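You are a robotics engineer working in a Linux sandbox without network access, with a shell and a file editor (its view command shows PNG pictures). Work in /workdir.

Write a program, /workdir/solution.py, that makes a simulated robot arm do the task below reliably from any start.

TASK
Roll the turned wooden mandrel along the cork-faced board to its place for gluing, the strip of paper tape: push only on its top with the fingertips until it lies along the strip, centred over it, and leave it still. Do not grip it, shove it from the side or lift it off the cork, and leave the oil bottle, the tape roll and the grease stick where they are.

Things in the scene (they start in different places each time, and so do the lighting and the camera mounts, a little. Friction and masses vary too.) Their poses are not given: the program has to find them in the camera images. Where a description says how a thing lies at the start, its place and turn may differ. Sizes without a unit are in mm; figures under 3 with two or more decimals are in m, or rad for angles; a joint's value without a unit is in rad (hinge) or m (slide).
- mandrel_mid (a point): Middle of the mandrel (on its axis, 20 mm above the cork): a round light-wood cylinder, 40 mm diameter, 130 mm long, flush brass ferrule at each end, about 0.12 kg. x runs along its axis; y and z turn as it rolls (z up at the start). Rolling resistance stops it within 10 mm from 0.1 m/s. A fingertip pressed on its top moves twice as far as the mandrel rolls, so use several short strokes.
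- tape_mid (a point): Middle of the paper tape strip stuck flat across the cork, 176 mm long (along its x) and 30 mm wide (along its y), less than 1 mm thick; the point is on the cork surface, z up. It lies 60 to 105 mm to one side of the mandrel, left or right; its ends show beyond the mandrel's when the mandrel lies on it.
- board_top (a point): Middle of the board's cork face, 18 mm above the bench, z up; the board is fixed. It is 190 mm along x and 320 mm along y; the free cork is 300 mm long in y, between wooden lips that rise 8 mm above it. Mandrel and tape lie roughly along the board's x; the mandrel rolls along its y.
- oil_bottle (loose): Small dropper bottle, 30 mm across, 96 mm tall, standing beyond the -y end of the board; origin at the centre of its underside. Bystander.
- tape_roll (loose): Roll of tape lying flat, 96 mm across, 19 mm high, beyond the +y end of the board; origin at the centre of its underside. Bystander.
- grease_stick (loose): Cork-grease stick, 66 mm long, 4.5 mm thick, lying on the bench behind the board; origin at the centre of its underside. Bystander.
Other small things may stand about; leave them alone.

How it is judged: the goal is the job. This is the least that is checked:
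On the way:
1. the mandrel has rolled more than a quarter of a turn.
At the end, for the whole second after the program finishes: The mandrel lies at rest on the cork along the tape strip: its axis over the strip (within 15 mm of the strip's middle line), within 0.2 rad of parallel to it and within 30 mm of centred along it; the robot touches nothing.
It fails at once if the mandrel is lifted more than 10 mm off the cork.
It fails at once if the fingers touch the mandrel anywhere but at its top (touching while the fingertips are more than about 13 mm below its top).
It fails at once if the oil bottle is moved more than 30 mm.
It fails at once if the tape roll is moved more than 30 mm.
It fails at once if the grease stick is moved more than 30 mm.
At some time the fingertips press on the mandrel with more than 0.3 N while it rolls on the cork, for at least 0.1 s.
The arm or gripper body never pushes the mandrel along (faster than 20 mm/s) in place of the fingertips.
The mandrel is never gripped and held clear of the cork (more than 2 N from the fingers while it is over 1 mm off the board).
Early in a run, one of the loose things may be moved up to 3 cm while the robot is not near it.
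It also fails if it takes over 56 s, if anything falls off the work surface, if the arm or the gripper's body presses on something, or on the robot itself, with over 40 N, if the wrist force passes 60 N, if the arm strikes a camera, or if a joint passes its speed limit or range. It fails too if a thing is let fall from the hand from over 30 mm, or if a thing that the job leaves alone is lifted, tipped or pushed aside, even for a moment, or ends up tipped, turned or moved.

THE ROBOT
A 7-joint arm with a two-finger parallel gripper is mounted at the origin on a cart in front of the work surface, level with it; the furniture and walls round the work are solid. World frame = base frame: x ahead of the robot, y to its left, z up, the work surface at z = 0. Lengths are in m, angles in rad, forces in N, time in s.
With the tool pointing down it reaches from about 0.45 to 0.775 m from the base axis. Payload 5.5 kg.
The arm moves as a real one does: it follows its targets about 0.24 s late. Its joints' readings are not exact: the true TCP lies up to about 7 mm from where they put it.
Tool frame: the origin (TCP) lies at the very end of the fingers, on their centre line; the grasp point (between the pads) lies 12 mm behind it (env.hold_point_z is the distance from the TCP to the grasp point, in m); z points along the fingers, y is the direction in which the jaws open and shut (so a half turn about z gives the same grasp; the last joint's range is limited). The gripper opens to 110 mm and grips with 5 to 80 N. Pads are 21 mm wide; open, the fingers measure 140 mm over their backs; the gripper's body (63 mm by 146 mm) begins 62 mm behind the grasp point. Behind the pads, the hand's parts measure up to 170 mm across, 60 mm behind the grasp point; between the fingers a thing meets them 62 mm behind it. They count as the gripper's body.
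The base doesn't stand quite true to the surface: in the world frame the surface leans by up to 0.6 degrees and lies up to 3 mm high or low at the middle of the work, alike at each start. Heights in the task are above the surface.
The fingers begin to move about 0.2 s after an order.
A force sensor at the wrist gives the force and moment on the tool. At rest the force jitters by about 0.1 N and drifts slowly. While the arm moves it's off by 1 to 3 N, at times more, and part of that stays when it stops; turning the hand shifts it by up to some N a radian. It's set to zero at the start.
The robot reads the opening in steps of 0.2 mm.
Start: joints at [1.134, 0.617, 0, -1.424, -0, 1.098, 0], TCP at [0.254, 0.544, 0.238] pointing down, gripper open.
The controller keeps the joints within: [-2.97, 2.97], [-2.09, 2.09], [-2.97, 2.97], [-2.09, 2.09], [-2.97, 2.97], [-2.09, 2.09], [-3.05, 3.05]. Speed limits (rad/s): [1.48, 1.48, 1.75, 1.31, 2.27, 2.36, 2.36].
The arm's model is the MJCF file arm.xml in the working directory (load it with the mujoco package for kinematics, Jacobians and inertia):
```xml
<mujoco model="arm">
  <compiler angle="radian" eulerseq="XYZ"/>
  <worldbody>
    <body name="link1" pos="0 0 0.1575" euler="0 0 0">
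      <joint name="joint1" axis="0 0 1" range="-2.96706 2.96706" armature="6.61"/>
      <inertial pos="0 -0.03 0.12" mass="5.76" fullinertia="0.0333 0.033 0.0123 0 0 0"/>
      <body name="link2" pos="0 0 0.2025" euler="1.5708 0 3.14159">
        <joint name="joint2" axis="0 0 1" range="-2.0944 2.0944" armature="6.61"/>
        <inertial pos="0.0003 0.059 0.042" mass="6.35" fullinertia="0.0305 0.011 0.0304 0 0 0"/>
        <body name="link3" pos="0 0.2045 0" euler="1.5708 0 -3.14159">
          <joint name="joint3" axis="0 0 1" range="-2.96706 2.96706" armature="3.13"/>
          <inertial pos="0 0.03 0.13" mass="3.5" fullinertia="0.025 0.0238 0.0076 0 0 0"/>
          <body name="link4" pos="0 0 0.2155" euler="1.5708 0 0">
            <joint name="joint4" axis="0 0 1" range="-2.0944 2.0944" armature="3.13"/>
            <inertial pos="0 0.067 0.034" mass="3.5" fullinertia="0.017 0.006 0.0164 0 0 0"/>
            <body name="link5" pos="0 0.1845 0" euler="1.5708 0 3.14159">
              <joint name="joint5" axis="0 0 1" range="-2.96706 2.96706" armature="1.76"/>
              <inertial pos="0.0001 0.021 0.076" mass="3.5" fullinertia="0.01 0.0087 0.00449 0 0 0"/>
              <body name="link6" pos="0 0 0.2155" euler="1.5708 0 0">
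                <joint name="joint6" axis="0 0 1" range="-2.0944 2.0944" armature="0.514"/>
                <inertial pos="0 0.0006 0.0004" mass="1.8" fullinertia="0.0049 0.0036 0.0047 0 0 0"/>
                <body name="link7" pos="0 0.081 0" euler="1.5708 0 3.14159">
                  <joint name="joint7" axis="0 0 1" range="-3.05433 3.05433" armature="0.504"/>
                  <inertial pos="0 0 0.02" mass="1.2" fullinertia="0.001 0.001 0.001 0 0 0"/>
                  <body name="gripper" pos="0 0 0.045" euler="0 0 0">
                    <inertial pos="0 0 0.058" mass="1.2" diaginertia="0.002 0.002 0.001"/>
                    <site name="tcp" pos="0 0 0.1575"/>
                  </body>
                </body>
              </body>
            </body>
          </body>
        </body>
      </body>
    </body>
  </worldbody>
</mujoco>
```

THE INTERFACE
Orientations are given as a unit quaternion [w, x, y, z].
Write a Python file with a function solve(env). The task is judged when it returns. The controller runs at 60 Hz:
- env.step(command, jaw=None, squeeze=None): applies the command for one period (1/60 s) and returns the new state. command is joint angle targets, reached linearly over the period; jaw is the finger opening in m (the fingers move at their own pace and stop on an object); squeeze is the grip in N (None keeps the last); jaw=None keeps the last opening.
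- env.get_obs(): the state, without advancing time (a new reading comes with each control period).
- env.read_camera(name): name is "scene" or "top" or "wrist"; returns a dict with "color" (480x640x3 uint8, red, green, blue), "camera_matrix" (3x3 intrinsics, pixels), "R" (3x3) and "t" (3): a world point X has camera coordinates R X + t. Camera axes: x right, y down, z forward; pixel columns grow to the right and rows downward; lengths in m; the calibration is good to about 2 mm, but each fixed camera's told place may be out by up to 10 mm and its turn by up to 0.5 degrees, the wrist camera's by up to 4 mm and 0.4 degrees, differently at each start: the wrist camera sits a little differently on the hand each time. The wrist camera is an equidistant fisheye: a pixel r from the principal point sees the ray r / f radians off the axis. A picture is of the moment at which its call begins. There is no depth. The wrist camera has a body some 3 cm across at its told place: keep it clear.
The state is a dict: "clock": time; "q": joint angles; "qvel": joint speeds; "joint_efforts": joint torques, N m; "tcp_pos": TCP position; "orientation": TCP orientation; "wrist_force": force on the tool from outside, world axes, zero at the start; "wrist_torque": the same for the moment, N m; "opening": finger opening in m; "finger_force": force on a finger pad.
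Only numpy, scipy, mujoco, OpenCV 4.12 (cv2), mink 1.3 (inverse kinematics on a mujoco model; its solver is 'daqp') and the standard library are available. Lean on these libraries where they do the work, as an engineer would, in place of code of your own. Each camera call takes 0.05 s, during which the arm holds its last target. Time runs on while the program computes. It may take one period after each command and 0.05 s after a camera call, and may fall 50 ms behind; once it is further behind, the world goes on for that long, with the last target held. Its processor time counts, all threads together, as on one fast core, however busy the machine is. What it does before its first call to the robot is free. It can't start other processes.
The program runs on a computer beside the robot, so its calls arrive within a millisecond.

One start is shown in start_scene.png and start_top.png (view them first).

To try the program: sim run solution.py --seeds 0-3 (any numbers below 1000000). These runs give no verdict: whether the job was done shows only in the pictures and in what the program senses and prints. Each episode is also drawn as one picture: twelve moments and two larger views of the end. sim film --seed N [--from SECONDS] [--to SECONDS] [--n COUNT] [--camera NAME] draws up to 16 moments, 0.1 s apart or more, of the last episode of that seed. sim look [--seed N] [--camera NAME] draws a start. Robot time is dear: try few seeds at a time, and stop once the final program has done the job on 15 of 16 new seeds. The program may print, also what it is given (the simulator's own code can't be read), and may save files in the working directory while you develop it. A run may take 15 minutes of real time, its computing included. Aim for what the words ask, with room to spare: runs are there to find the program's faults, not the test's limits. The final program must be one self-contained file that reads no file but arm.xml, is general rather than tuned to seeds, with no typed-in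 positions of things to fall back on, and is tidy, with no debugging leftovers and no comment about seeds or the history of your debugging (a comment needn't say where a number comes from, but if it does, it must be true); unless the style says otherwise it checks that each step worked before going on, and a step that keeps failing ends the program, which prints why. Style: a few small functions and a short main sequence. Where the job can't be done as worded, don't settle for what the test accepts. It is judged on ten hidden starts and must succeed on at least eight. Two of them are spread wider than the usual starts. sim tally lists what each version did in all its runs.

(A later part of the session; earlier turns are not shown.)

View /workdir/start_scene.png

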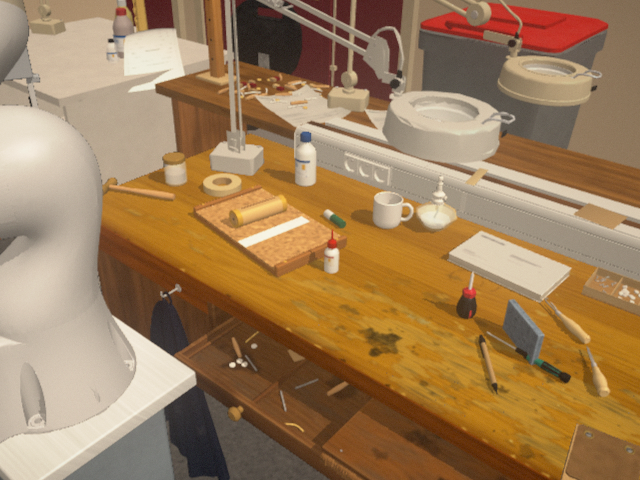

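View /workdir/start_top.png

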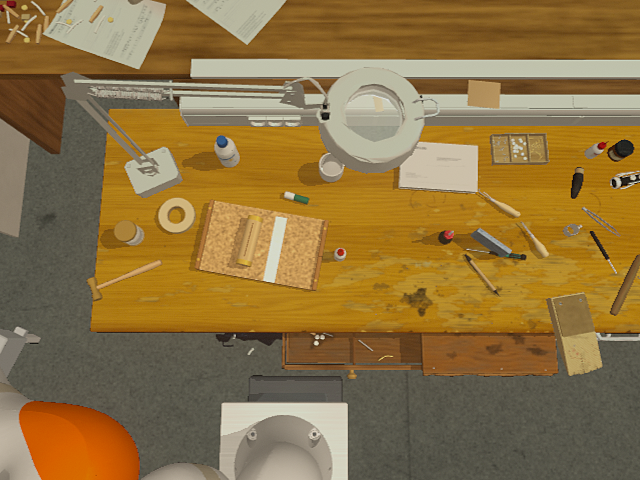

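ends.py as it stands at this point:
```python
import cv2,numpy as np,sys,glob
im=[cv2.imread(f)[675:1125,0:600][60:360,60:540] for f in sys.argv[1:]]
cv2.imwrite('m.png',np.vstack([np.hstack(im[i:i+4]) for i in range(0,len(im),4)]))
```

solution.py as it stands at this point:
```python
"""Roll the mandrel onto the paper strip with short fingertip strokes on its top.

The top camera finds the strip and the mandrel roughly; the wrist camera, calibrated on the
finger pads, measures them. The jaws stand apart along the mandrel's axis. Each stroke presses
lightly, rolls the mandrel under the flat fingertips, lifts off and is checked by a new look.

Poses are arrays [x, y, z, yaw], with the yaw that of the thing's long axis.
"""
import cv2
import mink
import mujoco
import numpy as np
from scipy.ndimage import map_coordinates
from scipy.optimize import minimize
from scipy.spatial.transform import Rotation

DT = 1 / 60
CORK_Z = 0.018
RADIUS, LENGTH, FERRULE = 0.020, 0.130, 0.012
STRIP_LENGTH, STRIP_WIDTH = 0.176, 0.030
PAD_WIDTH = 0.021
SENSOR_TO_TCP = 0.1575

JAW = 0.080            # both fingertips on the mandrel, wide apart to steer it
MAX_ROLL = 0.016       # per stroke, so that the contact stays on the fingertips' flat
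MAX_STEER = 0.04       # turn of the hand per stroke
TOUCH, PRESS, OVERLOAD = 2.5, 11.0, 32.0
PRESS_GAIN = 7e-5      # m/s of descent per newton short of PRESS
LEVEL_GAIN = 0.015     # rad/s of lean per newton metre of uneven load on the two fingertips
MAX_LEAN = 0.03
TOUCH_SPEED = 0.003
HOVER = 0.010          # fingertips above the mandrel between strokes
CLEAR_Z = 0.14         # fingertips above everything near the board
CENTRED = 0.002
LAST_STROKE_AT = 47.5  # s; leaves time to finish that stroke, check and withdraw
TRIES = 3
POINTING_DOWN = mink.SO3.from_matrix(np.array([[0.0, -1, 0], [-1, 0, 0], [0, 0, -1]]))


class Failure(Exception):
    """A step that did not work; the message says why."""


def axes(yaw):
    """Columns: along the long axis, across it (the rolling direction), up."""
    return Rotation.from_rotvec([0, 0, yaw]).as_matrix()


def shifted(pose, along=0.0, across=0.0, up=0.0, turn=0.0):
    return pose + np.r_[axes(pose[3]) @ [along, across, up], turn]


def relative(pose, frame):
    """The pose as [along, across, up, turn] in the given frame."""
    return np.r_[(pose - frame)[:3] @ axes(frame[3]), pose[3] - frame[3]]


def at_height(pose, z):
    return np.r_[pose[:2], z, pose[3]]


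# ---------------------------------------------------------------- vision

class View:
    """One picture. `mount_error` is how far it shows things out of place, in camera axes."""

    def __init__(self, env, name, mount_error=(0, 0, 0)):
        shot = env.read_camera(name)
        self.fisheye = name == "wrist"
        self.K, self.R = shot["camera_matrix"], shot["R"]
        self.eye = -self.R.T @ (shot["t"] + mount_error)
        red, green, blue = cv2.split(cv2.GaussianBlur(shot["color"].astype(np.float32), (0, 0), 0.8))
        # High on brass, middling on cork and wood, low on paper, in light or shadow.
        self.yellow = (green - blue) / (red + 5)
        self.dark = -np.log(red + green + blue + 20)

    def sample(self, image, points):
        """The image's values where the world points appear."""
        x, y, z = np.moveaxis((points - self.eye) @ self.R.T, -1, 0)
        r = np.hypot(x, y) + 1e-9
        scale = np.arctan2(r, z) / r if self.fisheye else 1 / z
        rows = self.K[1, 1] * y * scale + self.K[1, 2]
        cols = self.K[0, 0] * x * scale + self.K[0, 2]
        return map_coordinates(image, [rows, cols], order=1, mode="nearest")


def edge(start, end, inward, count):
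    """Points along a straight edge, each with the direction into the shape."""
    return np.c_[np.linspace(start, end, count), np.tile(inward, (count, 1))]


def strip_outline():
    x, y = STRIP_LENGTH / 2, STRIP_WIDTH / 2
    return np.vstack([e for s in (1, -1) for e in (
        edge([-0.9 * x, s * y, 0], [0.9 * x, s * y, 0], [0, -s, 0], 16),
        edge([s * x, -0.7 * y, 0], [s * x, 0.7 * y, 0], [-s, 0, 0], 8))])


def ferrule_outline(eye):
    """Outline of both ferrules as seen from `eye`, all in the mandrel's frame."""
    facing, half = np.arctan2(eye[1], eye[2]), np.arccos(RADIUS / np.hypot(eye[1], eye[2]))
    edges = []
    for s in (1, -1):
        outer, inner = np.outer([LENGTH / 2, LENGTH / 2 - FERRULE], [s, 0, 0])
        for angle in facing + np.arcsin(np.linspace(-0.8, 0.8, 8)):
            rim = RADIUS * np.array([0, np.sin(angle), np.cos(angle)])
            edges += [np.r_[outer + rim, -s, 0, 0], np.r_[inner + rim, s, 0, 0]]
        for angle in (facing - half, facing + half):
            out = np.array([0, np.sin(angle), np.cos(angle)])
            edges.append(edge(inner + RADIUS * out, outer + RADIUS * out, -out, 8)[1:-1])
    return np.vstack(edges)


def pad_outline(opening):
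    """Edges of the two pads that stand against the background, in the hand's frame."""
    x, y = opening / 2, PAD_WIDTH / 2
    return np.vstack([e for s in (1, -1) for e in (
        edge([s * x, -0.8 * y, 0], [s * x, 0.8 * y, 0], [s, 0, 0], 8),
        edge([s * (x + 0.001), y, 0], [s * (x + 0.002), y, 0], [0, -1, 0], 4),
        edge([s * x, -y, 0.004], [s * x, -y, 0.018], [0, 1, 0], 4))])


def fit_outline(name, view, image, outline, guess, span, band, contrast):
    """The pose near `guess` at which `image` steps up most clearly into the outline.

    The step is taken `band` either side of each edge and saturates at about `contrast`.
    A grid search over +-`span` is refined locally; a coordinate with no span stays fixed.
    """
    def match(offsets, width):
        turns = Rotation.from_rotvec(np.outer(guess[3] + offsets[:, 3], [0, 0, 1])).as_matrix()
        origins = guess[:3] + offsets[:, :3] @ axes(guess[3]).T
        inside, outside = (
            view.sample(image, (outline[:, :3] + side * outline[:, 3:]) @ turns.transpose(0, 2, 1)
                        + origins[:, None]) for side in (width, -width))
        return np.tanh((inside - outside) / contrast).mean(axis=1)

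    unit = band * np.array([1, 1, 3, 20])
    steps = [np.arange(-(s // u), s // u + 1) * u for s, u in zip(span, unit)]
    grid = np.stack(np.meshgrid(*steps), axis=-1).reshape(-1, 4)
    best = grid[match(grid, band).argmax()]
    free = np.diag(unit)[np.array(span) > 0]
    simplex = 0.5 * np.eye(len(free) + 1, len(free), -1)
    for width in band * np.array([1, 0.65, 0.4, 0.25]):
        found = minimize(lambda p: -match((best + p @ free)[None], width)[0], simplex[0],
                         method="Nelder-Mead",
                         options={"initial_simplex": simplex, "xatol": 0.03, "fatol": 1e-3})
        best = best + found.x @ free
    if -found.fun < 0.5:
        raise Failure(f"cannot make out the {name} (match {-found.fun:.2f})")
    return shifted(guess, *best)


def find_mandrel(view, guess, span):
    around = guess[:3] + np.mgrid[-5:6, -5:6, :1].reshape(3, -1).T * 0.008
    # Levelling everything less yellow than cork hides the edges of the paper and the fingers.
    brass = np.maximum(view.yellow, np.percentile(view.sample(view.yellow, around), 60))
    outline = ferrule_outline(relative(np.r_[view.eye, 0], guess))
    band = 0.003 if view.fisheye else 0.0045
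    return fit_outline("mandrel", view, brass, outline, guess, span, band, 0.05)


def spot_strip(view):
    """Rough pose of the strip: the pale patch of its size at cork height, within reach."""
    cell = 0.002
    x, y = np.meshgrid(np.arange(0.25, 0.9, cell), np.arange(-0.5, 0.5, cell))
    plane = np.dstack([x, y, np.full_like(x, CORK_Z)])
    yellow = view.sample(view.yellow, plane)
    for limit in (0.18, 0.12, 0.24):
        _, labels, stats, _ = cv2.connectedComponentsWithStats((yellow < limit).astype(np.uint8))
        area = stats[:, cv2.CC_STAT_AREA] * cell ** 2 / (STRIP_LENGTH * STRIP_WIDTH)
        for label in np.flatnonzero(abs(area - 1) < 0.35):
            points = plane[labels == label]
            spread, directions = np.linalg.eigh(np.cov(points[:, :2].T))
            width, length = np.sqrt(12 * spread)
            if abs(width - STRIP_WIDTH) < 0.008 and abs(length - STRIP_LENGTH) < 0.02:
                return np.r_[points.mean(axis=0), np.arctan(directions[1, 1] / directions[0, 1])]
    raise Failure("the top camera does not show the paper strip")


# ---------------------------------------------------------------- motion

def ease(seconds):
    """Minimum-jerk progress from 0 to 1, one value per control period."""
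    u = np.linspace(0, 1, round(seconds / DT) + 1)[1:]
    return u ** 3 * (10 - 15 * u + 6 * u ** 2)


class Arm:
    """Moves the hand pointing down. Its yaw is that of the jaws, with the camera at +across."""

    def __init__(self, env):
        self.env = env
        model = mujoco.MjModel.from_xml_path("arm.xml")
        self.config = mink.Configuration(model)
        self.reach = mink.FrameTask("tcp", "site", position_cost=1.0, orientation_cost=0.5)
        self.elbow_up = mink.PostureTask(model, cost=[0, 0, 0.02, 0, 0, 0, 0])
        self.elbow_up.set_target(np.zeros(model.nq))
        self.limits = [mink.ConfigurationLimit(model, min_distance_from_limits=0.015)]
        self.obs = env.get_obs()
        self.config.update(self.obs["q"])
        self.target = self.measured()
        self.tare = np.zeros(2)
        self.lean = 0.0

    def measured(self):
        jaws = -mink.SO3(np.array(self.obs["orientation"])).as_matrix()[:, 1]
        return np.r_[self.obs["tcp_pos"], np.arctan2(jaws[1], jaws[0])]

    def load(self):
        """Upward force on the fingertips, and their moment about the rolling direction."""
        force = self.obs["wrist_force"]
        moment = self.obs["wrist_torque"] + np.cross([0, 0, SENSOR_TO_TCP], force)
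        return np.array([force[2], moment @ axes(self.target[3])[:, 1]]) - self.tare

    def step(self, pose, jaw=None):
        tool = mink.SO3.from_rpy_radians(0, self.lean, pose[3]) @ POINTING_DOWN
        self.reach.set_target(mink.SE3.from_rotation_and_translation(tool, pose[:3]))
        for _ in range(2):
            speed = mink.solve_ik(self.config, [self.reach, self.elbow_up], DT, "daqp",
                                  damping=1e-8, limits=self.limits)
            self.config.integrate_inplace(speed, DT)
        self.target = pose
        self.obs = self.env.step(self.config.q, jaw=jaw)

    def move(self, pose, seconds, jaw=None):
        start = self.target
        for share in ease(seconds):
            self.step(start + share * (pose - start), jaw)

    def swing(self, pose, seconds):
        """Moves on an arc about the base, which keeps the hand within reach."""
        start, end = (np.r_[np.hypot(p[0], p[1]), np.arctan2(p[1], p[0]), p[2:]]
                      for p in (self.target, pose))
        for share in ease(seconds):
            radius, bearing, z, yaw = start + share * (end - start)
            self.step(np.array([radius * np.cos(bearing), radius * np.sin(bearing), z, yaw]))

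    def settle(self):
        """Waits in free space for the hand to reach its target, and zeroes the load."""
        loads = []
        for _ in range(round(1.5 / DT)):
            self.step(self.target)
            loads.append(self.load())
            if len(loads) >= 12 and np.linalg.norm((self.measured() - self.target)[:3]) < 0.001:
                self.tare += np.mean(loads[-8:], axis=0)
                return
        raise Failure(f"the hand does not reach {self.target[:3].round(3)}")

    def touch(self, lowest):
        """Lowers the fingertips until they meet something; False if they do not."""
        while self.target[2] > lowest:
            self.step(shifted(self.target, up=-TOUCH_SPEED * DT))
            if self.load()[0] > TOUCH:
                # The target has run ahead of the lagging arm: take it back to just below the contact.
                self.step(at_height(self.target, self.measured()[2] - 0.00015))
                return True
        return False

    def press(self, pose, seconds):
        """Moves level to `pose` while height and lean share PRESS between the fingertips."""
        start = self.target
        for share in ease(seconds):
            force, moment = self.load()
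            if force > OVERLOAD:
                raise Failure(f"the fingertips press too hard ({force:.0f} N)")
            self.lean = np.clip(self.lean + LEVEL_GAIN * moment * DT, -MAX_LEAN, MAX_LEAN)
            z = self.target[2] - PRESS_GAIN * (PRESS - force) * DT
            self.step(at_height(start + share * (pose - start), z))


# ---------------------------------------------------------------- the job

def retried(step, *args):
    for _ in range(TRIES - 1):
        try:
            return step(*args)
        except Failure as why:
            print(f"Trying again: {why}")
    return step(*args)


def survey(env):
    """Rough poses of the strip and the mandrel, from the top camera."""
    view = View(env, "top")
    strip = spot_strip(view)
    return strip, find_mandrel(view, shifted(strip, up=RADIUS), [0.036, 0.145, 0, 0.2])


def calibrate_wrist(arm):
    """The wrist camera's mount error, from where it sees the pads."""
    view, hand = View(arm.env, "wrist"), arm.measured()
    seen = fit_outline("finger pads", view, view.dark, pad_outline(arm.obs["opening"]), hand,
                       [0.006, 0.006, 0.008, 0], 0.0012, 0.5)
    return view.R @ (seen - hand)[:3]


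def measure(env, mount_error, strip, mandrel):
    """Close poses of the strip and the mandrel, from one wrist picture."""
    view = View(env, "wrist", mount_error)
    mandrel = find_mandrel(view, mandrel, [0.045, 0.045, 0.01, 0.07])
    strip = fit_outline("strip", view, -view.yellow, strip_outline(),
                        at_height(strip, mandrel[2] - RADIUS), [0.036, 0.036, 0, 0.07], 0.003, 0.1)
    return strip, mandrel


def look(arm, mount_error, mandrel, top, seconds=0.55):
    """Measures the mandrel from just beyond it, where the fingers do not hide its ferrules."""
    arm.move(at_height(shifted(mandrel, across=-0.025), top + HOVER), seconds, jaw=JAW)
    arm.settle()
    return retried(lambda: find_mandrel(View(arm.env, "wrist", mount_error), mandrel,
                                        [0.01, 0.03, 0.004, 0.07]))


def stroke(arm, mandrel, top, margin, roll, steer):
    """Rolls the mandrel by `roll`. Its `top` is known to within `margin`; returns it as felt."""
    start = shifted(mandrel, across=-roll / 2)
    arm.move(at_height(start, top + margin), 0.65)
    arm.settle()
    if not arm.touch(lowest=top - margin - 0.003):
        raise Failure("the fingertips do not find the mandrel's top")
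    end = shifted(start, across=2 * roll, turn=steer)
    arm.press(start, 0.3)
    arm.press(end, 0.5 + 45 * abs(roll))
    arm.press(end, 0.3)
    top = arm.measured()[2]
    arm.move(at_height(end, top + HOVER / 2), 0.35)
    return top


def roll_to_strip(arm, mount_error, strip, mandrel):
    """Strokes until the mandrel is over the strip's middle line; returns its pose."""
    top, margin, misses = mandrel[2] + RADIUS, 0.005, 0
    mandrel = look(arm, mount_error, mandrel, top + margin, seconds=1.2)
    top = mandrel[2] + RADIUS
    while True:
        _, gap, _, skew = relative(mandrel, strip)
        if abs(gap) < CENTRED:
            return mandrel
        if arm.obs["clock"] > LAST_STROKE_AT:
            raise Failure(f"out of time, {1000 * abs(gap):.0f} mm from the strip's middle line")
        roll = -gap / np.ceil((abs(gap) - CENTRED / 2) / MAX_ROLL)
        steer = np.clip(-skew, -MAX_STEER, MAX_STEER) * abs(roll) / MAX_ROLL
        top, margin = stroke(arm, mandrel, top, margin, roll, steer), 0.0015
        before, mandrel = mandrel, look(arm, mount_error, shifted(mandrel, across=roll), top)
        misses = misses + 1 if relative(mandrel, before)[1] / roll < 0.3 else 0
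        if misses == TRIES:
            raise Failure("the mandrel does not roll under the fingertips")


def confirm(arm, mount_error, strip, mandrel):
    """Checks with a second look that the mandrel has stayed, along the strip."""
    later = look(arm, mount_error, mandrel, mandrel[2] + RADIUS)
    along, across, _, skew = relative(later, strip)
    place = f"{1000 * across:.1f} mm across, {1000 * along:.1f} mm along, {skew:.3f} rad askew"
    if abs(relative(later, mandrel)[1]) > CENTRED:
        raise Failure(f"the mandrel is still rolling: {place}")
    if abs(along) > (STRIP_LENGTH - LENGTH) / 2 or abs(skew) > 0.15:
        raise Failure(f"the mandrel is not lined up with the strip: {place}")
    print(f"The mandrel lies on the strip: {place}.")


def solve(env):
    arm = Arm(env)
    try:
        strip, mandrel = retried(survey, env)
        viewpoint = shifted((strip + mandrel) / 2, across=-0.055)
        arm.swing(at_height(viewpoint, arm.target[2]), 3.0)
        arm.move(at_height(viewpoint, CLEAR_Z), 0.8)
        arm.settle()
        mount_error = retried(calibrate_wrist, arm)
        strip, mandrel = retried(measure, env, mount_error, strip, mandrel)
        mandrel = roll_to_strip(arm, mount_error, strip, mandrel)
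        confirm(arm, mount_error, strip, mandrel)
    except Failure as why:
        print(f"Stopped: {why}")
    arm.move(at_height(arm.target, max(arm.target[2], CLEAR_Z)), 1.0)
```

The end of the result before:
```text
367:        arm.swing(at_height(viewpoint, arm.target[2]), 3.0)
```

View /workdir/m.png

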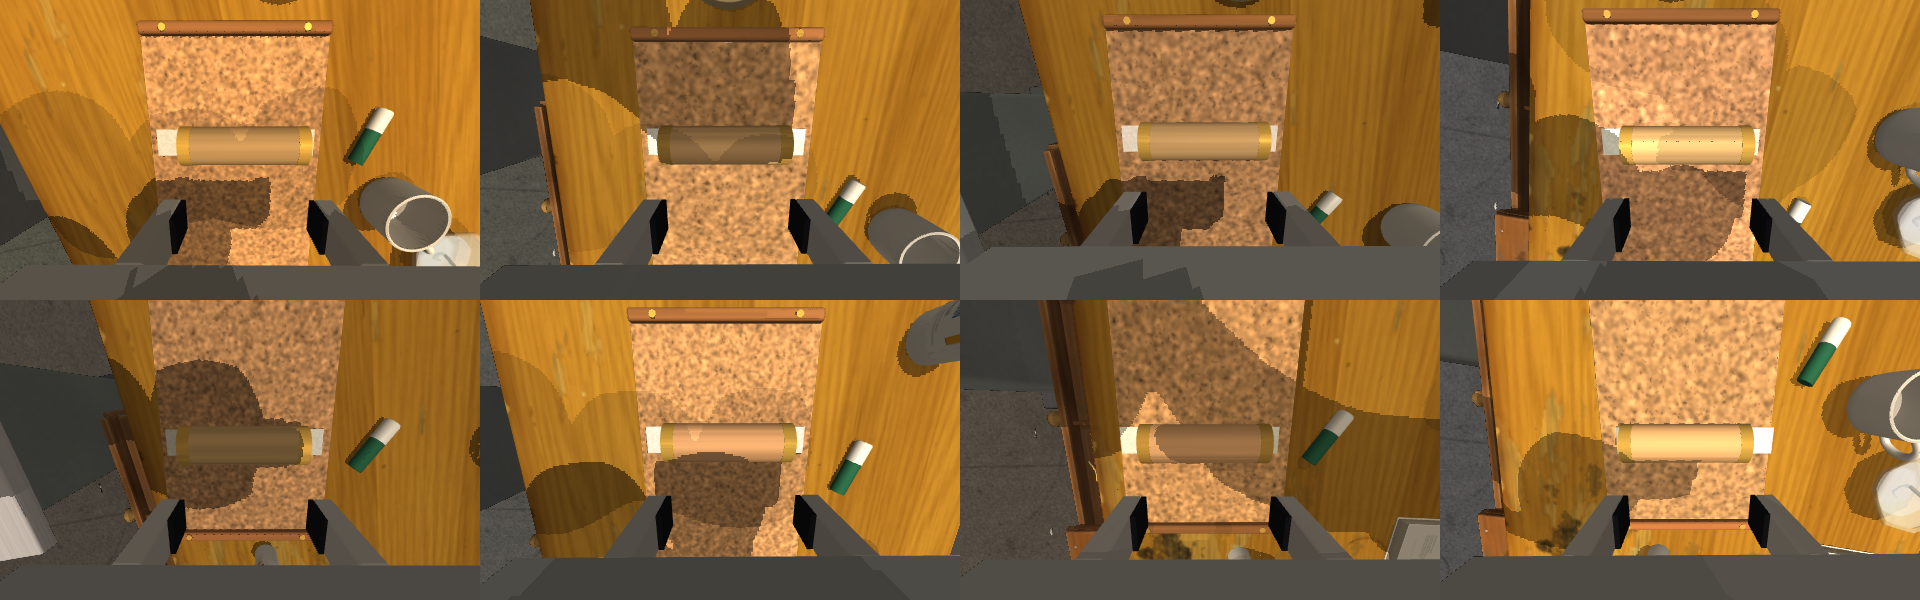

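```bash
cd /workdir; cat > off.py <<'E'
from solution import *
import pickle,glob
np.set_printoptions(precision=1,suppress=True)
class E:
    def __init__(s,d,g,o=None): s.d=d;s.g=np.array(g);s.o=o
    def read_camera(s,n):
        c=dict(s.d[n]);c['color']=np.clip(c['color']*s.g+np.random.randn(480,640,3)*2,0,255).astype('u1');return c
    def get_obs(s): return s.o
G=[(1,1,1),(.55,.55,.55),(1.25,1.25,1.25),(1.08,1,.85),(.9,1,1.15)]
for f in sorted(glob.glob('d/g_*')):
    d=pickle.load(open(f,'rb'));r=[]
    for g in G:
        try: s,m=survey(E(d,g));r.append(relative(m,s)[[0,1,3]]*1e3)
        except Failure as e: r.append(str(e))
    print(*r)
for f in sorted(glob.glob('d/r_*')):
    _,sh=pickle.load(open(f,'rb'));d={'top':sh[0][1],'wrist':sh[1][1]};r=[]
    s,m=survey(E(d,G[0]))
    for g in G:
        try:
            e=E(d,g,sh[1][2]);err=calibrate_wrist(Arm(e));a,b=measure(e,err,s,m);r.append(np.r_[err[1],relative(b,a)[[1,3]]]*1e3)
        except Failure as e: r.append(str(e))
    print(*r)
d=pickle.load(open(sorted(glob.glob('d/g_*'))[3],'rb'))
P=[d[n]['camera_matrix']@np.c_[d[n]['R'],d[n]['t']] for n in('top','scene')]
X=cv2.triangulatePoints(*P,np.array([[372.],[117]]),np.array([[441.],[108]]));print('lamp',(X[:3]/X[3]).ravel()*1e3)
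E
OMP_NUM_THREADS=1 python off.py
```

```text
[ 1.3 79.7 35.9] [ 1.4 79.7 39.5] [ 1.4 79.6 36.2] [ 1.4 79.6 35.5] [ 1.5 79.7 35. ]
[ 7.9 93.9  9.8] [ 8.1 94.1 15.3] [ 7.8 92.9  9.2] [ 8.  93.3 13.8] [ 7.3 93.3  6.2]
[ -7.1 -75.3 -24. ] [ -7.1 -75.2 -24.5] [ -6.8 -75.5 -23.2] [ -6.9 -75.7 -15.5] [ -6.8 -75.3 -18.5]
[-4.6 89.8 47. ] [-4.6 89.7 48.7] [-4.2 89.9 50.3] cannot make out the mandrel (match 0.24) [-4.1 90.  42.3]
[ -6.5 -70.5  55.1] [ -6.6 -70.7  54.6] [ -6.5 -70.6  53.4] [ -6.2 -70.3  56.4] [ -6.5 -70.5  55.6]
[ -9.  -91.1  13.1] [ -9.4 -91.1  10.9] [ -9.2 -91.   14.2] [ -8.4 -91.   12.8] [ -9.1 -91.1  13.1]
[  3.   81.1 -60.4] [  2.9  81.1 -58.5] [  3.1  81.1 -61.6] [  2.2  80.8 -61.3] [  2.3  80.9 -60.3]
[  5.2 -82.8 -31.6] [  4.9 -82.9 -31.3] [  5.  -82.8 -31.4] [  4.5 -82.7 -30.5] [  4.9 -82.8 -28.8]
[ 2.2 92.4 12. ] [ 2.2 92.9 14.2] [ 2.2 92.4 13.4] [ 2.2 92.6 13.3] [ 2.2 92.5 11.2]
[ -2.2 -70.2  55. ] [ -2.2 -70.2  53.4] [ -2.2 -70.2  52.1] [ -2.2 -70.3  54.3] [ -2.2 -70.1  52.8]
[ 1.  79.9 37.5] [ 1.  79.8 35.4] [ 1.  79.8 36.4] cannot make out the strip (match 0.42) [ 1.  79.6 37.8]
[ -0.3 -74.6 -17.5] [ -0.3 -74.8 -18.3] [ -0.3 -74.7 -16.4] cannot make out the strip (match 0.48) [ -0.3 -74.6 -17.7]
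[  0.2  80.7 -61.4] [  0.2  80.6 -61. ] [  0.2  80.5 -60. ] [  0.2  80.6 -61.6] [  0.2  80.5 -60.2]
lamp [ 816.5 -201.   274.9]
```

```bash
cd /workdir; python - <<'E'
s=open('solution.py').read()
def rep(a,b):
    global s
    assert a in s,a
    s=s.replace(a,b)
rep("self.yellow = (green - blue) / (red + 5)","self.yellow = np.log((green + 4) / (blue + 4))")
rep("span, band, 0.05)","span, band, 0.15)")
rep("0.003, 0.1)","0.003, 0.15)")
rep("for limit in (0.18, 0.12, 0.24):","for limit in (0.25, 0.15, 0.35, 0.05, 0.45):")
rep("CLEAR_Z = 0.14         # fingertips above everything near the board\n","VIEW_Z = 0.14          # fingertips above everything near the board\nVIEW_REACH = 0.56      # keeps the raised hand short of the lamp over the back of the bench\n")
rep('''        viewpoint = shifted((strip + mandrel) / 2, across=-0.055)
        arm.swing(at_height(viewpoint, arm.target[2]), 3.0)
        arm.move(at_height(viewpoint, CLEAR_Z), 0.8)
        arm.settle()
''','''        approach(arm, strip, mandrel)
''')
rep('''def calibrate_wrist(arm):''','''def approach(arm, strip, mandrel):
    """Brings the wrist camera over the middle between the strip and the mandrel."""
    viewpoint = shifted((strip + mandrel) / 2, across=-0.055)
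    viewpoint[:2] *= min(1, VIEW_REACH / np.hypot(*viewpoint[:2]))
    arm.swing(at_height(viewpoint, arm.target[2]), 3.0)
    arm.move(at_height(viewpoint, VIEW_Z), 0.8)
    arm.settle()


def calibrate_wrist(arm):''')
rep("    arm.move(at_height(arm.target, max(arm.target[2], CLEAR_Z)), 1.0)","    arm.move(shifted(arm.target, up=0.025), 0.8)")
open('solution.py','w').write(s)
E
cat >> off.py <<'E'
for f in sorted(glob.glob('d/r_*')):
    _,sh=pickle.load(open(f,'rb'));d={'top':sh[0][1],'wrist':sh[1][1]}
    s,m=survey(E(d,G[0]));e=E(d,G[0],sh[1][2]);err=calibrate_wrist(Arm(e));s,m=measure(e,err,s,m)
    for n,c,o in sh[3:-2:2]+[sh[-3]]:
        h=Arm(E(d,G[0],o)).measured();g0=at_height(shifted(h,across=.028,along=.002),m[2]);r=[]
        for g in G:
            try: r.append(relative(find_mandrel(View(E({'wrist':c},g),'wrist',err),g0,[.01,.03,.004,.07]),s)*1e3)
            except Failure as x: print(x)
        print(np.mean(r,0),np.ptp(r,axis=0))
E
OMP_NUM_THREADS=1 python off.py
```

```text
[ 1.2 79.7 34.9] [ 1.1 80.  36. ] [ 1.2 79.7 34.1] [ 1.4 79.8 32.9] [ 1.3 79.7 34.7]
[ 7.8 92.8  8.9] [ 7.9 94.  13.3] [ 7.9 93.  11.1] [ 8.1 93.1  6.2] [ 7.1 92.9 11.6]
[ -7.1 -75.5 -22. ] [ -6.9 -75.5 -24.1] [ -6.8 -75.4 -23.6] [ -7.  -75.7 -26.9] [ -7.  -75.6 -20.2]
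[-4.8 89.8 49.4] [-4.7 90.  51. ] [-4.6 90.  45.4] [-5.  89.7 51.3] [-4.1 89.7 48.9]
[ -6.7 -70.5  56.3] [ -6.6 -70.4  56.9] [ -6.9 -70.5  55.7] [ -6.5 -70.4  57. ] [ -6.7 -70.5  55.4]
[ -9.9 -91.   14.3] [-10.  -91.   13.6] [ -9.9 -91.   14.6] [ -9.1 -90.8  10.7] [ -9.9 -91.   14.3]
[  3.2  81.  -61.5] [  3.   81.2 -62.1] [  3.1  81.2 -58.4] [  3.5  80.9 -62.8] [  2.9  80.9 -60.9]
[  4.9 -82.7 -30.2] [  5.1 -82.9 -29.5] [  4.8 -82.8 -30.9] [  5.  -82.6 -30.3] [  4.8 -82.9 -31. ]
[ 2.2 92.3 12.8] [ 2.2 92.6 14.2] [ 2.2 92.4 12.9] [ 2.2 92.3 13.9] [ 2.2 92.3 12.4]
[ -2.2 -70.1  52.1] [ -2.2 -70.2  51. ] [ -2.2 -70.2  53.3] [ -2.2 -70.3  52.3] [ -2.2 -70.2  53.2]
[ 1.  79.6 37.8] [ 1.  79.7 36.7] [ 1.  79.7 36.7] [ 1.  79.7 37.4] [ 1.  79.7 37.1]
[ -0.3 -74.6 -17.6] [ -0.3 -74.8 -19.6] [ -0.3 -74.5 -20. ] [ -0.3 -74.6 -19.3] [ -0.3 -74.6 -18.4]
[  0.2  80.4 -60.6] [  0.2  80.5 -61.3] [  0.2  80.5 -61.6] [  0.2  80.4 -60.3] [  0.2  80.5 -61.3]
lamp [ 816.5 -201.   274.9]
[ 6.2 92.4 19.9 10. ] [0.1 0.1 0.2 2. ]
[ 6.5 61.1 19.9  5.4] [0.  0.1 0.1 2.6]
[ 6.8 30.6 19.4  6.2] [0.  0.1 0.2 0.6]
[ 7.1 -0.3 19.6  5.9] [0.  0.1 0.1 3.9]
[ 7.1 -0.3 19.7  4. ] [0.1 0.2 0.5 2.6]
[ -6.9 -70.3  20.1  52.5] [0.1 0.1 0.2 0.7]
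[ -7.6 -42.5  19.9   6.4] [0.1 0.1 0.2 2.8]
[ -7.5 -14.5  19.    2.6] [0.1 0.1 0.3 1.2]
[-7.3  0.3 18.9  4.1] [0.  0.1 0.3 1.1]
[-7.3  0.3 18.8  4.3] [0.1 0.1 0.2 2.8]
[ 0.2 80.  19.7 35.6] [0.1 0.2 0.2 2.7]
[ 1.3 48.  20.1  1.1] [0.1 0.1 0.3 1.5]
[ 1.7 21.4 19.5  1.9] [0.1 0.1 0.2 2.6]
[ 2.1 -0.  19.4 -1.3] [0.  0.  0.2 1.5]
[ 2.1  0.  19.6 -2.3] [0.1 0.3 0.2 2.3]
[ -7.2 -75.   19.7 -17.5] [0.1 0.1 0.2 0.6]
[ -6.4 -45.1  19.3  -3.3] [0.1 0.  0.1 1.3]
[ -5.9 -15.4  18.6  -1. ] [0.  0.1 0.2 2.5]
[-5.7 -0.  18.3  2.4] [0.1 0.1 0.1 2.7]
[-5.7 -0.  18.3  3.1] [0.  0.1 0.1 2.5]
[  1.7  80.8  20.1 -62. ] [0.2 0.1 0.1 2.2]
[  0.1  54.3  20.1 -26.7] [0.2 0.1 0.2 1.4]
[-0.2 27.5 19.4  0.4] [0.1 0.1 0.1 1.4]
[-0.  -0.1 19.6 -2.2] [0.  0.1 0.2 4.1]
[ 0.  -0.1 19.6 -0.3] [0.1 0.1 0.1 5.7]
```

```bash
cd /workdir; sim run solution.py --seeds 200-207 | grep -v -e printed: -e drawn | sed 's/peaks (.*): {/{/'
```

```text
seed 200: ran (38.71 s, 0.11 s of it while the program computed)
  {'wrist_N': 11.22, 'joint_speed': 0.48}
    The mandrel lies on the strip: -0.3 mm across, 1.8 mm along, -0.001 rad askew.
seed 201: ran (33.61 s, 0.11 s of it while the program computed)
  {'wrist_N': 11.99, 'joint_speed': 0.52}
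    The mandrel lies on the strip: 0.4 mm across, 1.5 mm along, -0.003 rad askew.
seed 202: ran (38.03 s)
  {'wrist_N': 11.29, 'joint_speed': 0.56}
    The mandrel lies on the strip: -0.2 mm across, -9.4 mm along, -0.000 rad askew.
seed 203: ran (38.56 s, 0.12 s of it while the program computed)
  {'wrist_N': 11.1, 'joint_speed': 0.49}
    The mandrel lies on the strip: 0.0 mm across, -1.5 mm along, 0.000 rad askew.
seed 204: ran (29.3 s, 0.15 s of it while the program computed)
  {'wrist_N': 11.72, 'joint_speed': 0.52}
    The mandrel lies on the strip: 0.4 mm across, -4.1 mm along, 0.002 rad askew.
seed 205: ran (33.96 s, 0.07 s of it while the program computed)
  {'wrist_N': 12.06, 'joint_speed': 0.5}
    The mandrel lies on the strip: 0.3 mm across, -8.8 mm along, 0.001 rad askew.
seed 206: ran (33.8 s, 0.12 s of it while the program computed)
  {'wrist_N': 11.99, 'joint_speed': 0.53}
    The mandrel lies on the strip: -0.0 mm across, -6.8 mm along, 0.001 rad askew.
seed 207: ran (33.82 s, 0.18 s of it while the program computed)
  {'wrist_N': 11.63, 'joint_speed': 0.52}
    The mandrel lies on the strip: 0.3 mm across, -2.9 mm along, 0.001 rad askew.
8 run
```

```bash
cd /workdir; sim run solution.py --seeds 208-215 | grep -v -e printed: -e drawn | sed 's/peaks (.*): {/{/'; python ends.py $(ls pics/film_*_2[01]?.png | sort -t_ -k3); sim tally; cp $(ls pics/film_*_211.png) m2.png; sed -n 1,42p solution.py; sed -n 195,400p solution.py
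```

View /workdir/m.png

View /workdir/m2.png

```text
seed 208: ran (38.86 s, 0.16 s of it while the program computed)
  {'wrist_N': 12.84, 'joint_speed': 0.58}
    The mandrel lies on the strip: 0.4 mm across, 9.4 mm along, -0.003 rad askew.
seed 209: ran (38.87 s, 0.12 s of it while the program computed)
  {'wrist_N': 13.47, 'joint_speed': 0.52}
    The mandrel lies on the strip: -0.3 mm across, -3.9 mm along, 0.000 rad askew.
seed 210: ran (33.87 s, 0.22 s of it while the program computed)
  {'wrist_N': 11.57, 'joint_speed': 0.57}
    The mandrel lies on the strip: -0.3 mm across, -1.3 mm along, 0.002 rad askew.
seed 211: ran (43.4 s, 0.2 s of it while the program computed)
  {'wrist_N': 11.36, 'joint_speed': 0.58}
    The mandrel lies on the strip: -0.1 mm across, -3.3 mm along, -0.000 rad askew.
seed 212: ran (37.99 s, 0.12 s of it while the program computed)
  {'wrist_N': 11.56, 'joint_speed': 0.56}
    The mandrel lies on the strip: -0.1 mm across, -2.8 mm along, -0.001 rad askew.
seed 213: ran (38.85 s, 0.07 s of it while the program computed)
  {'wrist_N': 10.55, 'joint_speed': 0.48}
    The mandrel lies on the strip: 0.3 mm across, -8.1 mm along, 0.001 rad askew.
seed 214: ran (38.35 s, 0.1 s of it while the program computed)
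  {'wrist_N': 11.26, 'joint_speed': 0.62}
    The mandrel lies on the strip: 0.3 mm across, -8.6 mm along, 0.001 rad askew.
seed 215: ran (33.25 s, 0.08 s of it while the program computed)
  {'wrist_N': 10.96, 'joint_speed': 0.53}
    The mandrel lies on the strip: -0.1 mm across, -3.1 mm along, 0.001 rad askew.
8 run
version 1, grab.py: 8 runs, on seeds 0-7; peak wrist force 0 N, highest fall 0 mm, largest shift of a thing to be left alone 0 mm
version 2, ex1.py: 3 runs, on seeds 2-4; peak wrist force 1 N, highest fall 0 mm, largest shift of a thing to be left alone 0 mm
version 3, t.py: 1 runs, on seeds 4; peak wrist force 28 N, highest fall 0 mm, largest shift of a thing to be left alone 0 mm
version 4, t.py: 3 runs, on seeds 1-3; peak wrist force 9 N, highest fall 0 mm, largest shift of a thing to be left alone 0 mm
version 5, t.py: 3 runs, on seeds 1,4,6; peak wrist force 12 N, highest fall 0 mm, largest shift of a thing to be left alone 0 mm
version 6, solution.py: 8 runs, on seeds 100-107; peak wrist force 12 N, highest fall 0 mm, largest shift of a thing to be left alone 0 mm
version 7, solution.py as it stands: 16 runs, on seeds 200-215; peak wrist force 14 N, highest fall 0 mm, largest shift of a thing to be left alone 0 mm
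"""Roll the mandrel onto the paper strip with short fingertip strokes on its top.

The top camera finds the strip and the mandrel roughly; the wrist camera, calibrated on the
finger pads, measures them. The jaws stand apart along the mandrel's axis. Each stroke presses
lightly, rolls the mandrel under the flat fingertips, lifts off and is checked by a new look.

Poses are arrays [x, y, z, yaw], with the yaw that of the thing's long axis.
"""
import cv2
import mink
import mujoco
import numpy as np
from scipy.ndimage import map_coordinates
from scipy.optimize import minimize
from scipy.spatial.transform import Rotation

DT = 1 / 60
CORK_Z = 0.018
RADIUS, LENGTH, FERRULE = 0.020, 0.130, 0.012
STRIP_LENGTH, STRIP_WIDTH = 0.176, 0.030
PAD_WIDTH = 0.021
SENSOR_TO_TCP = 0.1575

JAW = 0.080            # both fingertips on the mandrel, wide apart to steer it
MAX_ROLL = 0.016       # per stroke, so that the contact stays on the fingertips' flat
MAX_STEER = 0.04       # turn of the hand per stroke
TOUCH, PRESS, OVERLOAD = 2.5, 11.0, 32.0
PRESS_GAIN = 7e-5      # m/s of descent per newton short of PRESS
LEVEL_GAIN = 0.015     # rad/s of lean per newton metre of uneven load on the two fingertips
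MAX_LEAN = 0.03
TOUCH_SPEED = 0.003
HOVER = 0.010          # fingertips above the mandrel between strokes
VIEW_Z = 0.14          # fingertips above everything near the board
VIEW_REACH = 0.56      # keeps the raised hand short of the lamp over the back of the bench
CENTRED = 0.002
LAST_STROKE_AT = 47.5  # s; leaves time to finish that stroke, check and withdraw
TRIES = 3
POINTING_DOWN = mink.SO3.from_matrix(np.array([[0.0, -1, 0], [-1, 0, 0], [0, 0, -1]]))


class Failure(Exception):
    """A step that did not work; the message says why."""
        self.config = mink.Configuration(model)
        self.reach = mink.FrameTask("tcp", "site", position_cost=1.0, orientation_cost=0.5)
        self.elbow_up = mink.PostureTask(model, cost=[0, 0, 0.02, 0, 0, 0, 0])
        self.elbow_up.set_target(np.zeros(model.nq))
        self.limits = [mink.ConfigurationLimit(model, min_distance_from_limits=0.015)]
        self.obs = env.get_obs()
        self.config.update(self.obs["q"])
        self.target = self.measured()
        self.tare = np.zeros(2)
        self.lean = 0.0

    def measured(self):
        jaws = -mink.SO3(np.array(self.obs["orientation"])).as_matrix()[:, 1]
        return np.r_[self.obs["tcp_pos"], np.arctan2(jaws[1], jaws[0])]

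    def load(self):
        """Upward force on the fingertips, and their moment about the rolling direction."""
        force = self.obs["wrist_force"]
        moment = self.obs["wrist_torque"] + np.cross([0, 0, SENSOR_TO_TCP], force)
        return np.array([force[2], moment @ axes(self.target[3])[:, 1]]) - self.tare

    def step(self, pose, jaw=None):
        tool = mink.SO3.from_rpy_radians(0, self.lean, pose[3]) @ POINTING_DOWN
        self.reach.set_target(mink.SE3.from_rotation_and_translation(tool, pose[:3]))
        for _ in range(2):
            speed = mink.solve_ik(self.config, [self.reach, self.elbow_up], DT, "daqp",
                                  damping=1e-8, limits=self.limits)
            self.config.integrate_inplace(speed, DT)
        self.target = pose
        self.obs = self.env.step(self.config.q, jaw=jaw)

    def move(self, pose, seconds, jaw=None):
        start = self.target
        for share in ease(seconds):
            self.step(start + share * (pose - start), jaw)

    def swing(self, pose, seconds):
        """Moves on an arc about the base, which keeps the hand within reach."""
        start, end = (np.r_[np.hypot(p[0], p[1]), np.arctan2(p[1], p[0]), p[2:]]
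                      for p in (self.target, pose))
        for share in ease(seconds):
            radius, bearing, z, yaw = start + share * (end - start)
            self.step(np.array([radius * np.cos(bearing), radius * np.sin(bearing), z, yaw]))

    def settle(self):
        """Waits in free space for the hand to reach its target, and zeroes the load."""
        loads = []
        for _ in range(round(1.5 / DT)):
            self.step(self.target)
            loads.append(self.load())
            if len(loads) >= 12 and np.linalg.norm((self.measured() - self.target)[:3]) < 0.001:
                self.tare += np.mean(loads[-8:], axis=0)
                return
        raise Failure(f"the hand does not reach {self.target[:3].round(3)}")

    def touch(self, lowest):
        """Lowers the fingertips until they meet something; False if they do not."""
        while self.target[2] > lowest:
            self.step(shifted(self.target, up=-TOUCH_SPEED * DT))
            if self.load()[0] > TOUCH:
                # The target has run ahead of the lagging arm: take it back to just below the contact.
                self.step(at_height(self.target, self.measured()[2] - 0.00015))
                return True
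        return False

    def press(self, pose, seconds):
        """Moves level to `pose` while height and lean share PRESS between the fingertips."""
        start = self.target
        for share in ease(seconds):
            force, moment = self.load()
            if force > OVERLOAD:
                raise Failure(f"the fingertips press too hard ({force:.0f} N)")
            self.lean = np.clip(self.lean + LEVEL_GAIN * moment * DT, -MAX_LEAN, MAX_LEAN)
            z = self.target[2] - PRESS_GAIN * (PRESS - force) * DT
            self.step(at_height(start + share * (pose - start), z))


# ---------------------------------------------------------------- the job

def retried(step, *args):
    for _ in range(TRIES - 1):
        try:
            return step(*args)
        except Failure as why:
            print(f"Trying again: {why}")
    return step(*args)


def survey(env):
    """Rough poses of the strip and the mandrel, from the top camera."""
    view = View(env, "top")
    strip = spot_strip(view)
    return strip, find_mandrel(view, shifted(strip, up=RADIUS), [0.036, 0.145, 0, 0.2])


def approach(arm, strip, mandrel):
    """Brings the wrist camera over the middle between the strip and the mandrel."""
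    viewpoint = shifted((strip + mandrel) / 2, across=-0.055)
    viewpoint[:2] *= min(1, VIEW_REACH / np.hypot(*viewpoint[:2]))
    arm.swing(at_height(viewpoint, arm.target[2]), 3.0)
    arm.move(at_height(viewpoint, VIEW_Z), 0.8)
    arm.settle()


def calibrate_wrist(arm):
    """The wrist camera's mount error, from where it sees the pads."""
    view, hand = View(arm.env, "wrist"), arm.measured()
    seen = fit_outline("finger pads", view, view.dark, pad_outline(arm.obs["opening"]), hand,
                       [0.006, 0.006, 0.008, 0], 0.0012, 0.5)
    return view.R @ (seen - hand)[:3]


def measure(env, mount_error, strip, mandrel):
    """Close poses of the strip and the mandrel, from one wrist picture."""
    view = View(env, "wrist", mount_error)
    mandrel = find_mandrel(view, mandrel, [0.045, 0.045, 0.01, 0.07])
    strip = fit_outline("strip", view, -view.yellow, strip_outline(),
                        at_height(strip, mandrel[2] - RADIUS), [0.036, 0.036, 0, 0.07], 0.003, 0.15)
    return strip, mandrel


def look(arm, mount_error, mandrel, top, seconds=0.55):
    """Measures the mandrel from just beyond it, where the fingers do not hide its ferrules."""
    arm.move(at_height(shifted(mandrel, across=-0.025), top + HOVER), seconds, jaw=JAW)
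    arm.settle()
    return retried(lambda: find_mandrel(View(arm.env, "wrist", mount_error), mandrel,
                                        [0.01, 0.03, 0.004, 0.07]))


def stroke(arm, mandrel, top, margin, roll, steer):
    """Rolls the mandrel by `roll`. Its `top` is known to within `margin`; returns it as felt."""
    start = shifted(mandrel, across=-roll / 2)
    arm.move(at_height(start, top + margin), 0.65)
    arm.settle()
    if not arm.touch(lowest=top - margin - 0.003):
        raise Failure("the fingertips do not find the mandrel's top")
    end = shifted(start, across=2 * roll, turn=steer)
    arm.press(start, 0.3)
    arm.press(end, 0.5 + 45 * abs(roll))
    arm.press(end, 0.3)
    top = arm.measured()[2]
    arm.move(at_height(end, top + HOVER / 2), 0.35)
    return top


def roll_to_strip(arm, mount_error, strip, mandrel):
    """Strokes until the mandrel is over the strip's middle line; returns its pose."""
    top, margin, misses = mandrel[2] + RADIUS, 0.005, 0
    mandrel = look(arm, mount_error, mandrel, top + margin, seconds=1.2)
    top = mandrel[2] + RADIUS
    while True:
        _, gap, _, skew = relative(mandrel, strip)
        if abs(gap) < CENTRED:
            return mandrel
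        if arm.obs["clock"] > LAST_STROKE_AT:
            raise Failure(f"out of time, {1000 * abs(gap):.0f} mm from the strip's middle line")
        roll = -gap / np.ceil((abs(gap) - CENTRED / 2) / MAX_ROLL)
        steer = np.clip(-skew, -MAX_STEER, MAX_STEER) * abs(roll) / MAX_ROLL
        top, margin = stroke(arm, mandrel, top, margin, roll, steer), 0.0015
        before, mandrel = mandrel, look(arm, mount_error, shifted(mandrel, across=roll), top)
        misses = misses + 1 if relative(mandrel, before)[1] / roll < 0.3 else 0
        if misses == TRIES:
            raise Failure("the mandrel does not roll under the fingertips")


def confirm(arm, mount_error, strip, mandrel):
    """Checks with a second look that the mandrel has stayed, along the strip."""
    later = look(arm, mount_error, mandrel, mandrel[2] + RADIUS)
    along, across, _, skew = relative(later, strip)
    place = f"{1000 * across:.1f} mm across, {1000 * along:.1f} mm along, {skew:.3f} rad askew"
    if abs(relative(later, mandrel)[1]) > CENTRED:
        raise Failure(f"the mandrel is still rolling: {place}")
    if abs(along) > (STRIP_LENGTH - LENGTH) / 2 or abs(skew) > 0.15:
        raise Failure(f"the mandrel is not lined up with the strip: {place}")
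    print(f"The mandrel lies on the strip: {place}.")


def solve(env):
    arm = Arm(env)
    try:
        strip, mandrel = retried(survey, env)
        approach(arm, strip, mandrel)
        mount_error = retried(calibrate_wrist, arm)
        strip, mandrel = retried(measure, env, mount_error, strip, mandrel)
        mandrel = roll_to_strip(arm, mount_error, strip, mandrel)
        confirm(arm, mount_error, strip, mandrel)
    except Failure as why:
        print(f"Stopped: {why}")
    arm.move(shifted(arm.target, up=0.025), 0.8)
```

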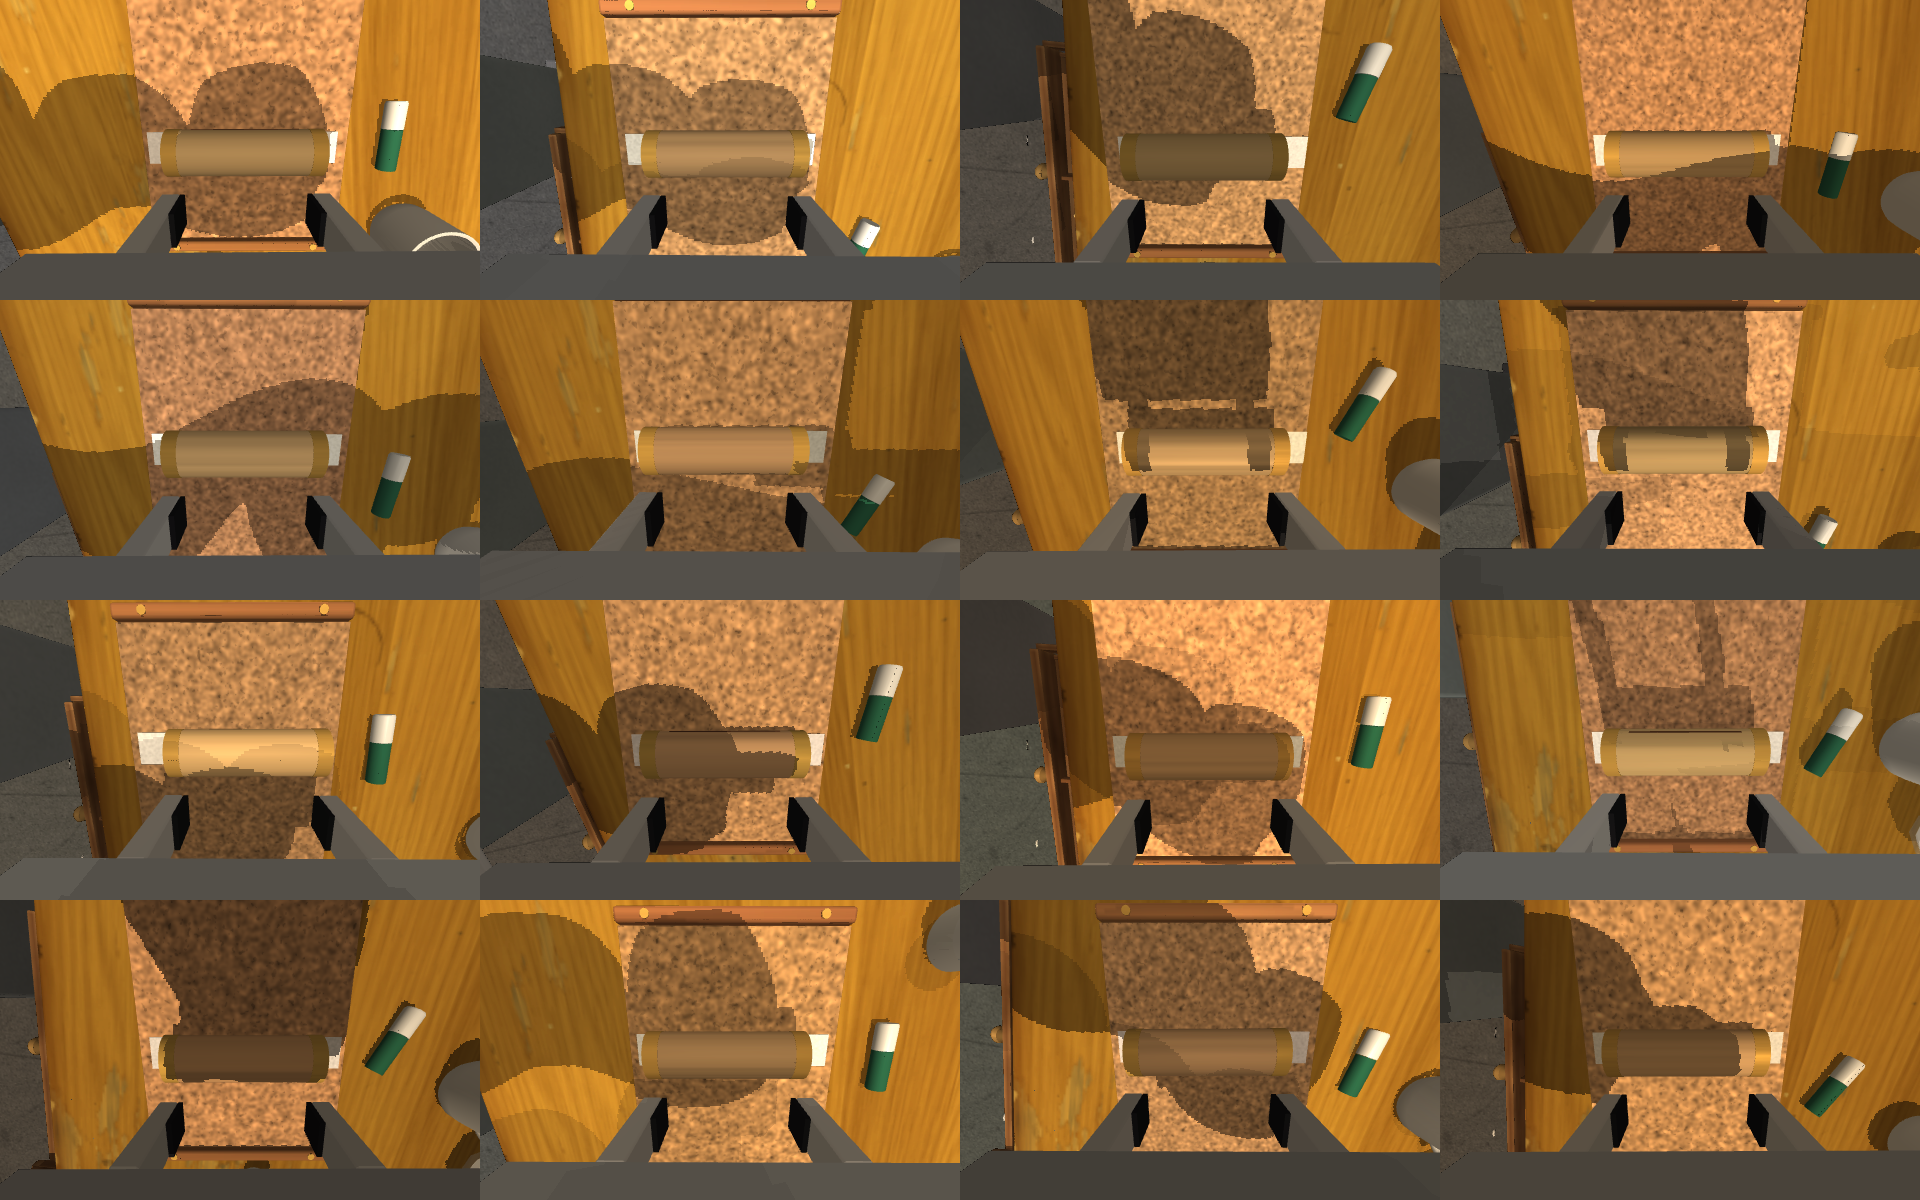

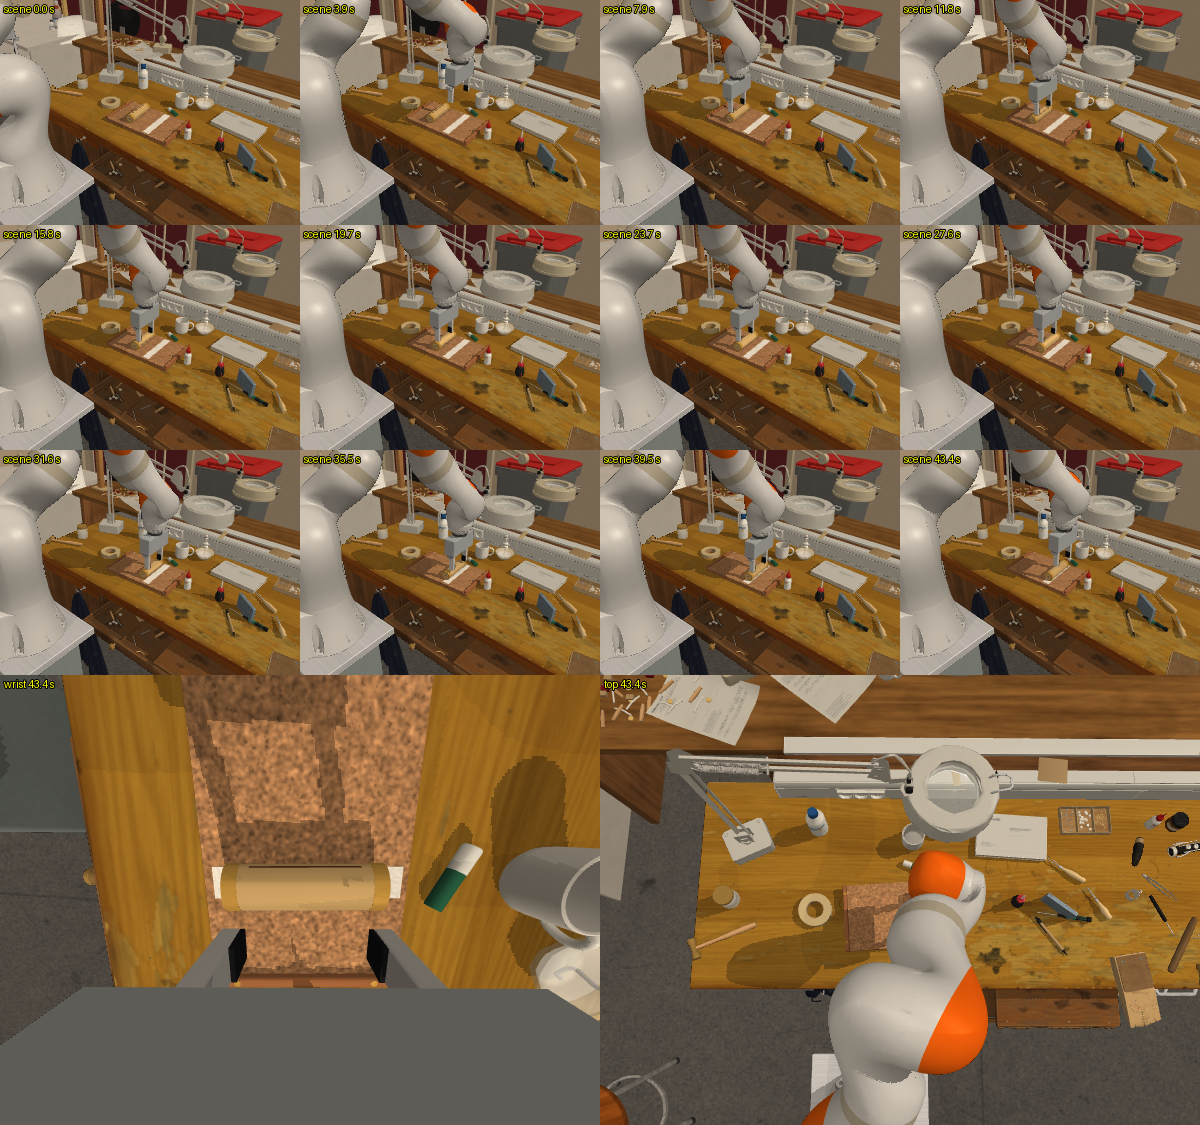

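```bash
cd /workdir; rm -rf d __pycache__ base.py core.py ends.py ex1.py grab.py m.png m2.png m1.py off.py ov.py pl.py rect.py t.py tv.py tv2.py vis.py wrap.py wrap2.py; ls
```

```text
arm.xml
pics
solution.py
start_scene.png
start_top.png
```

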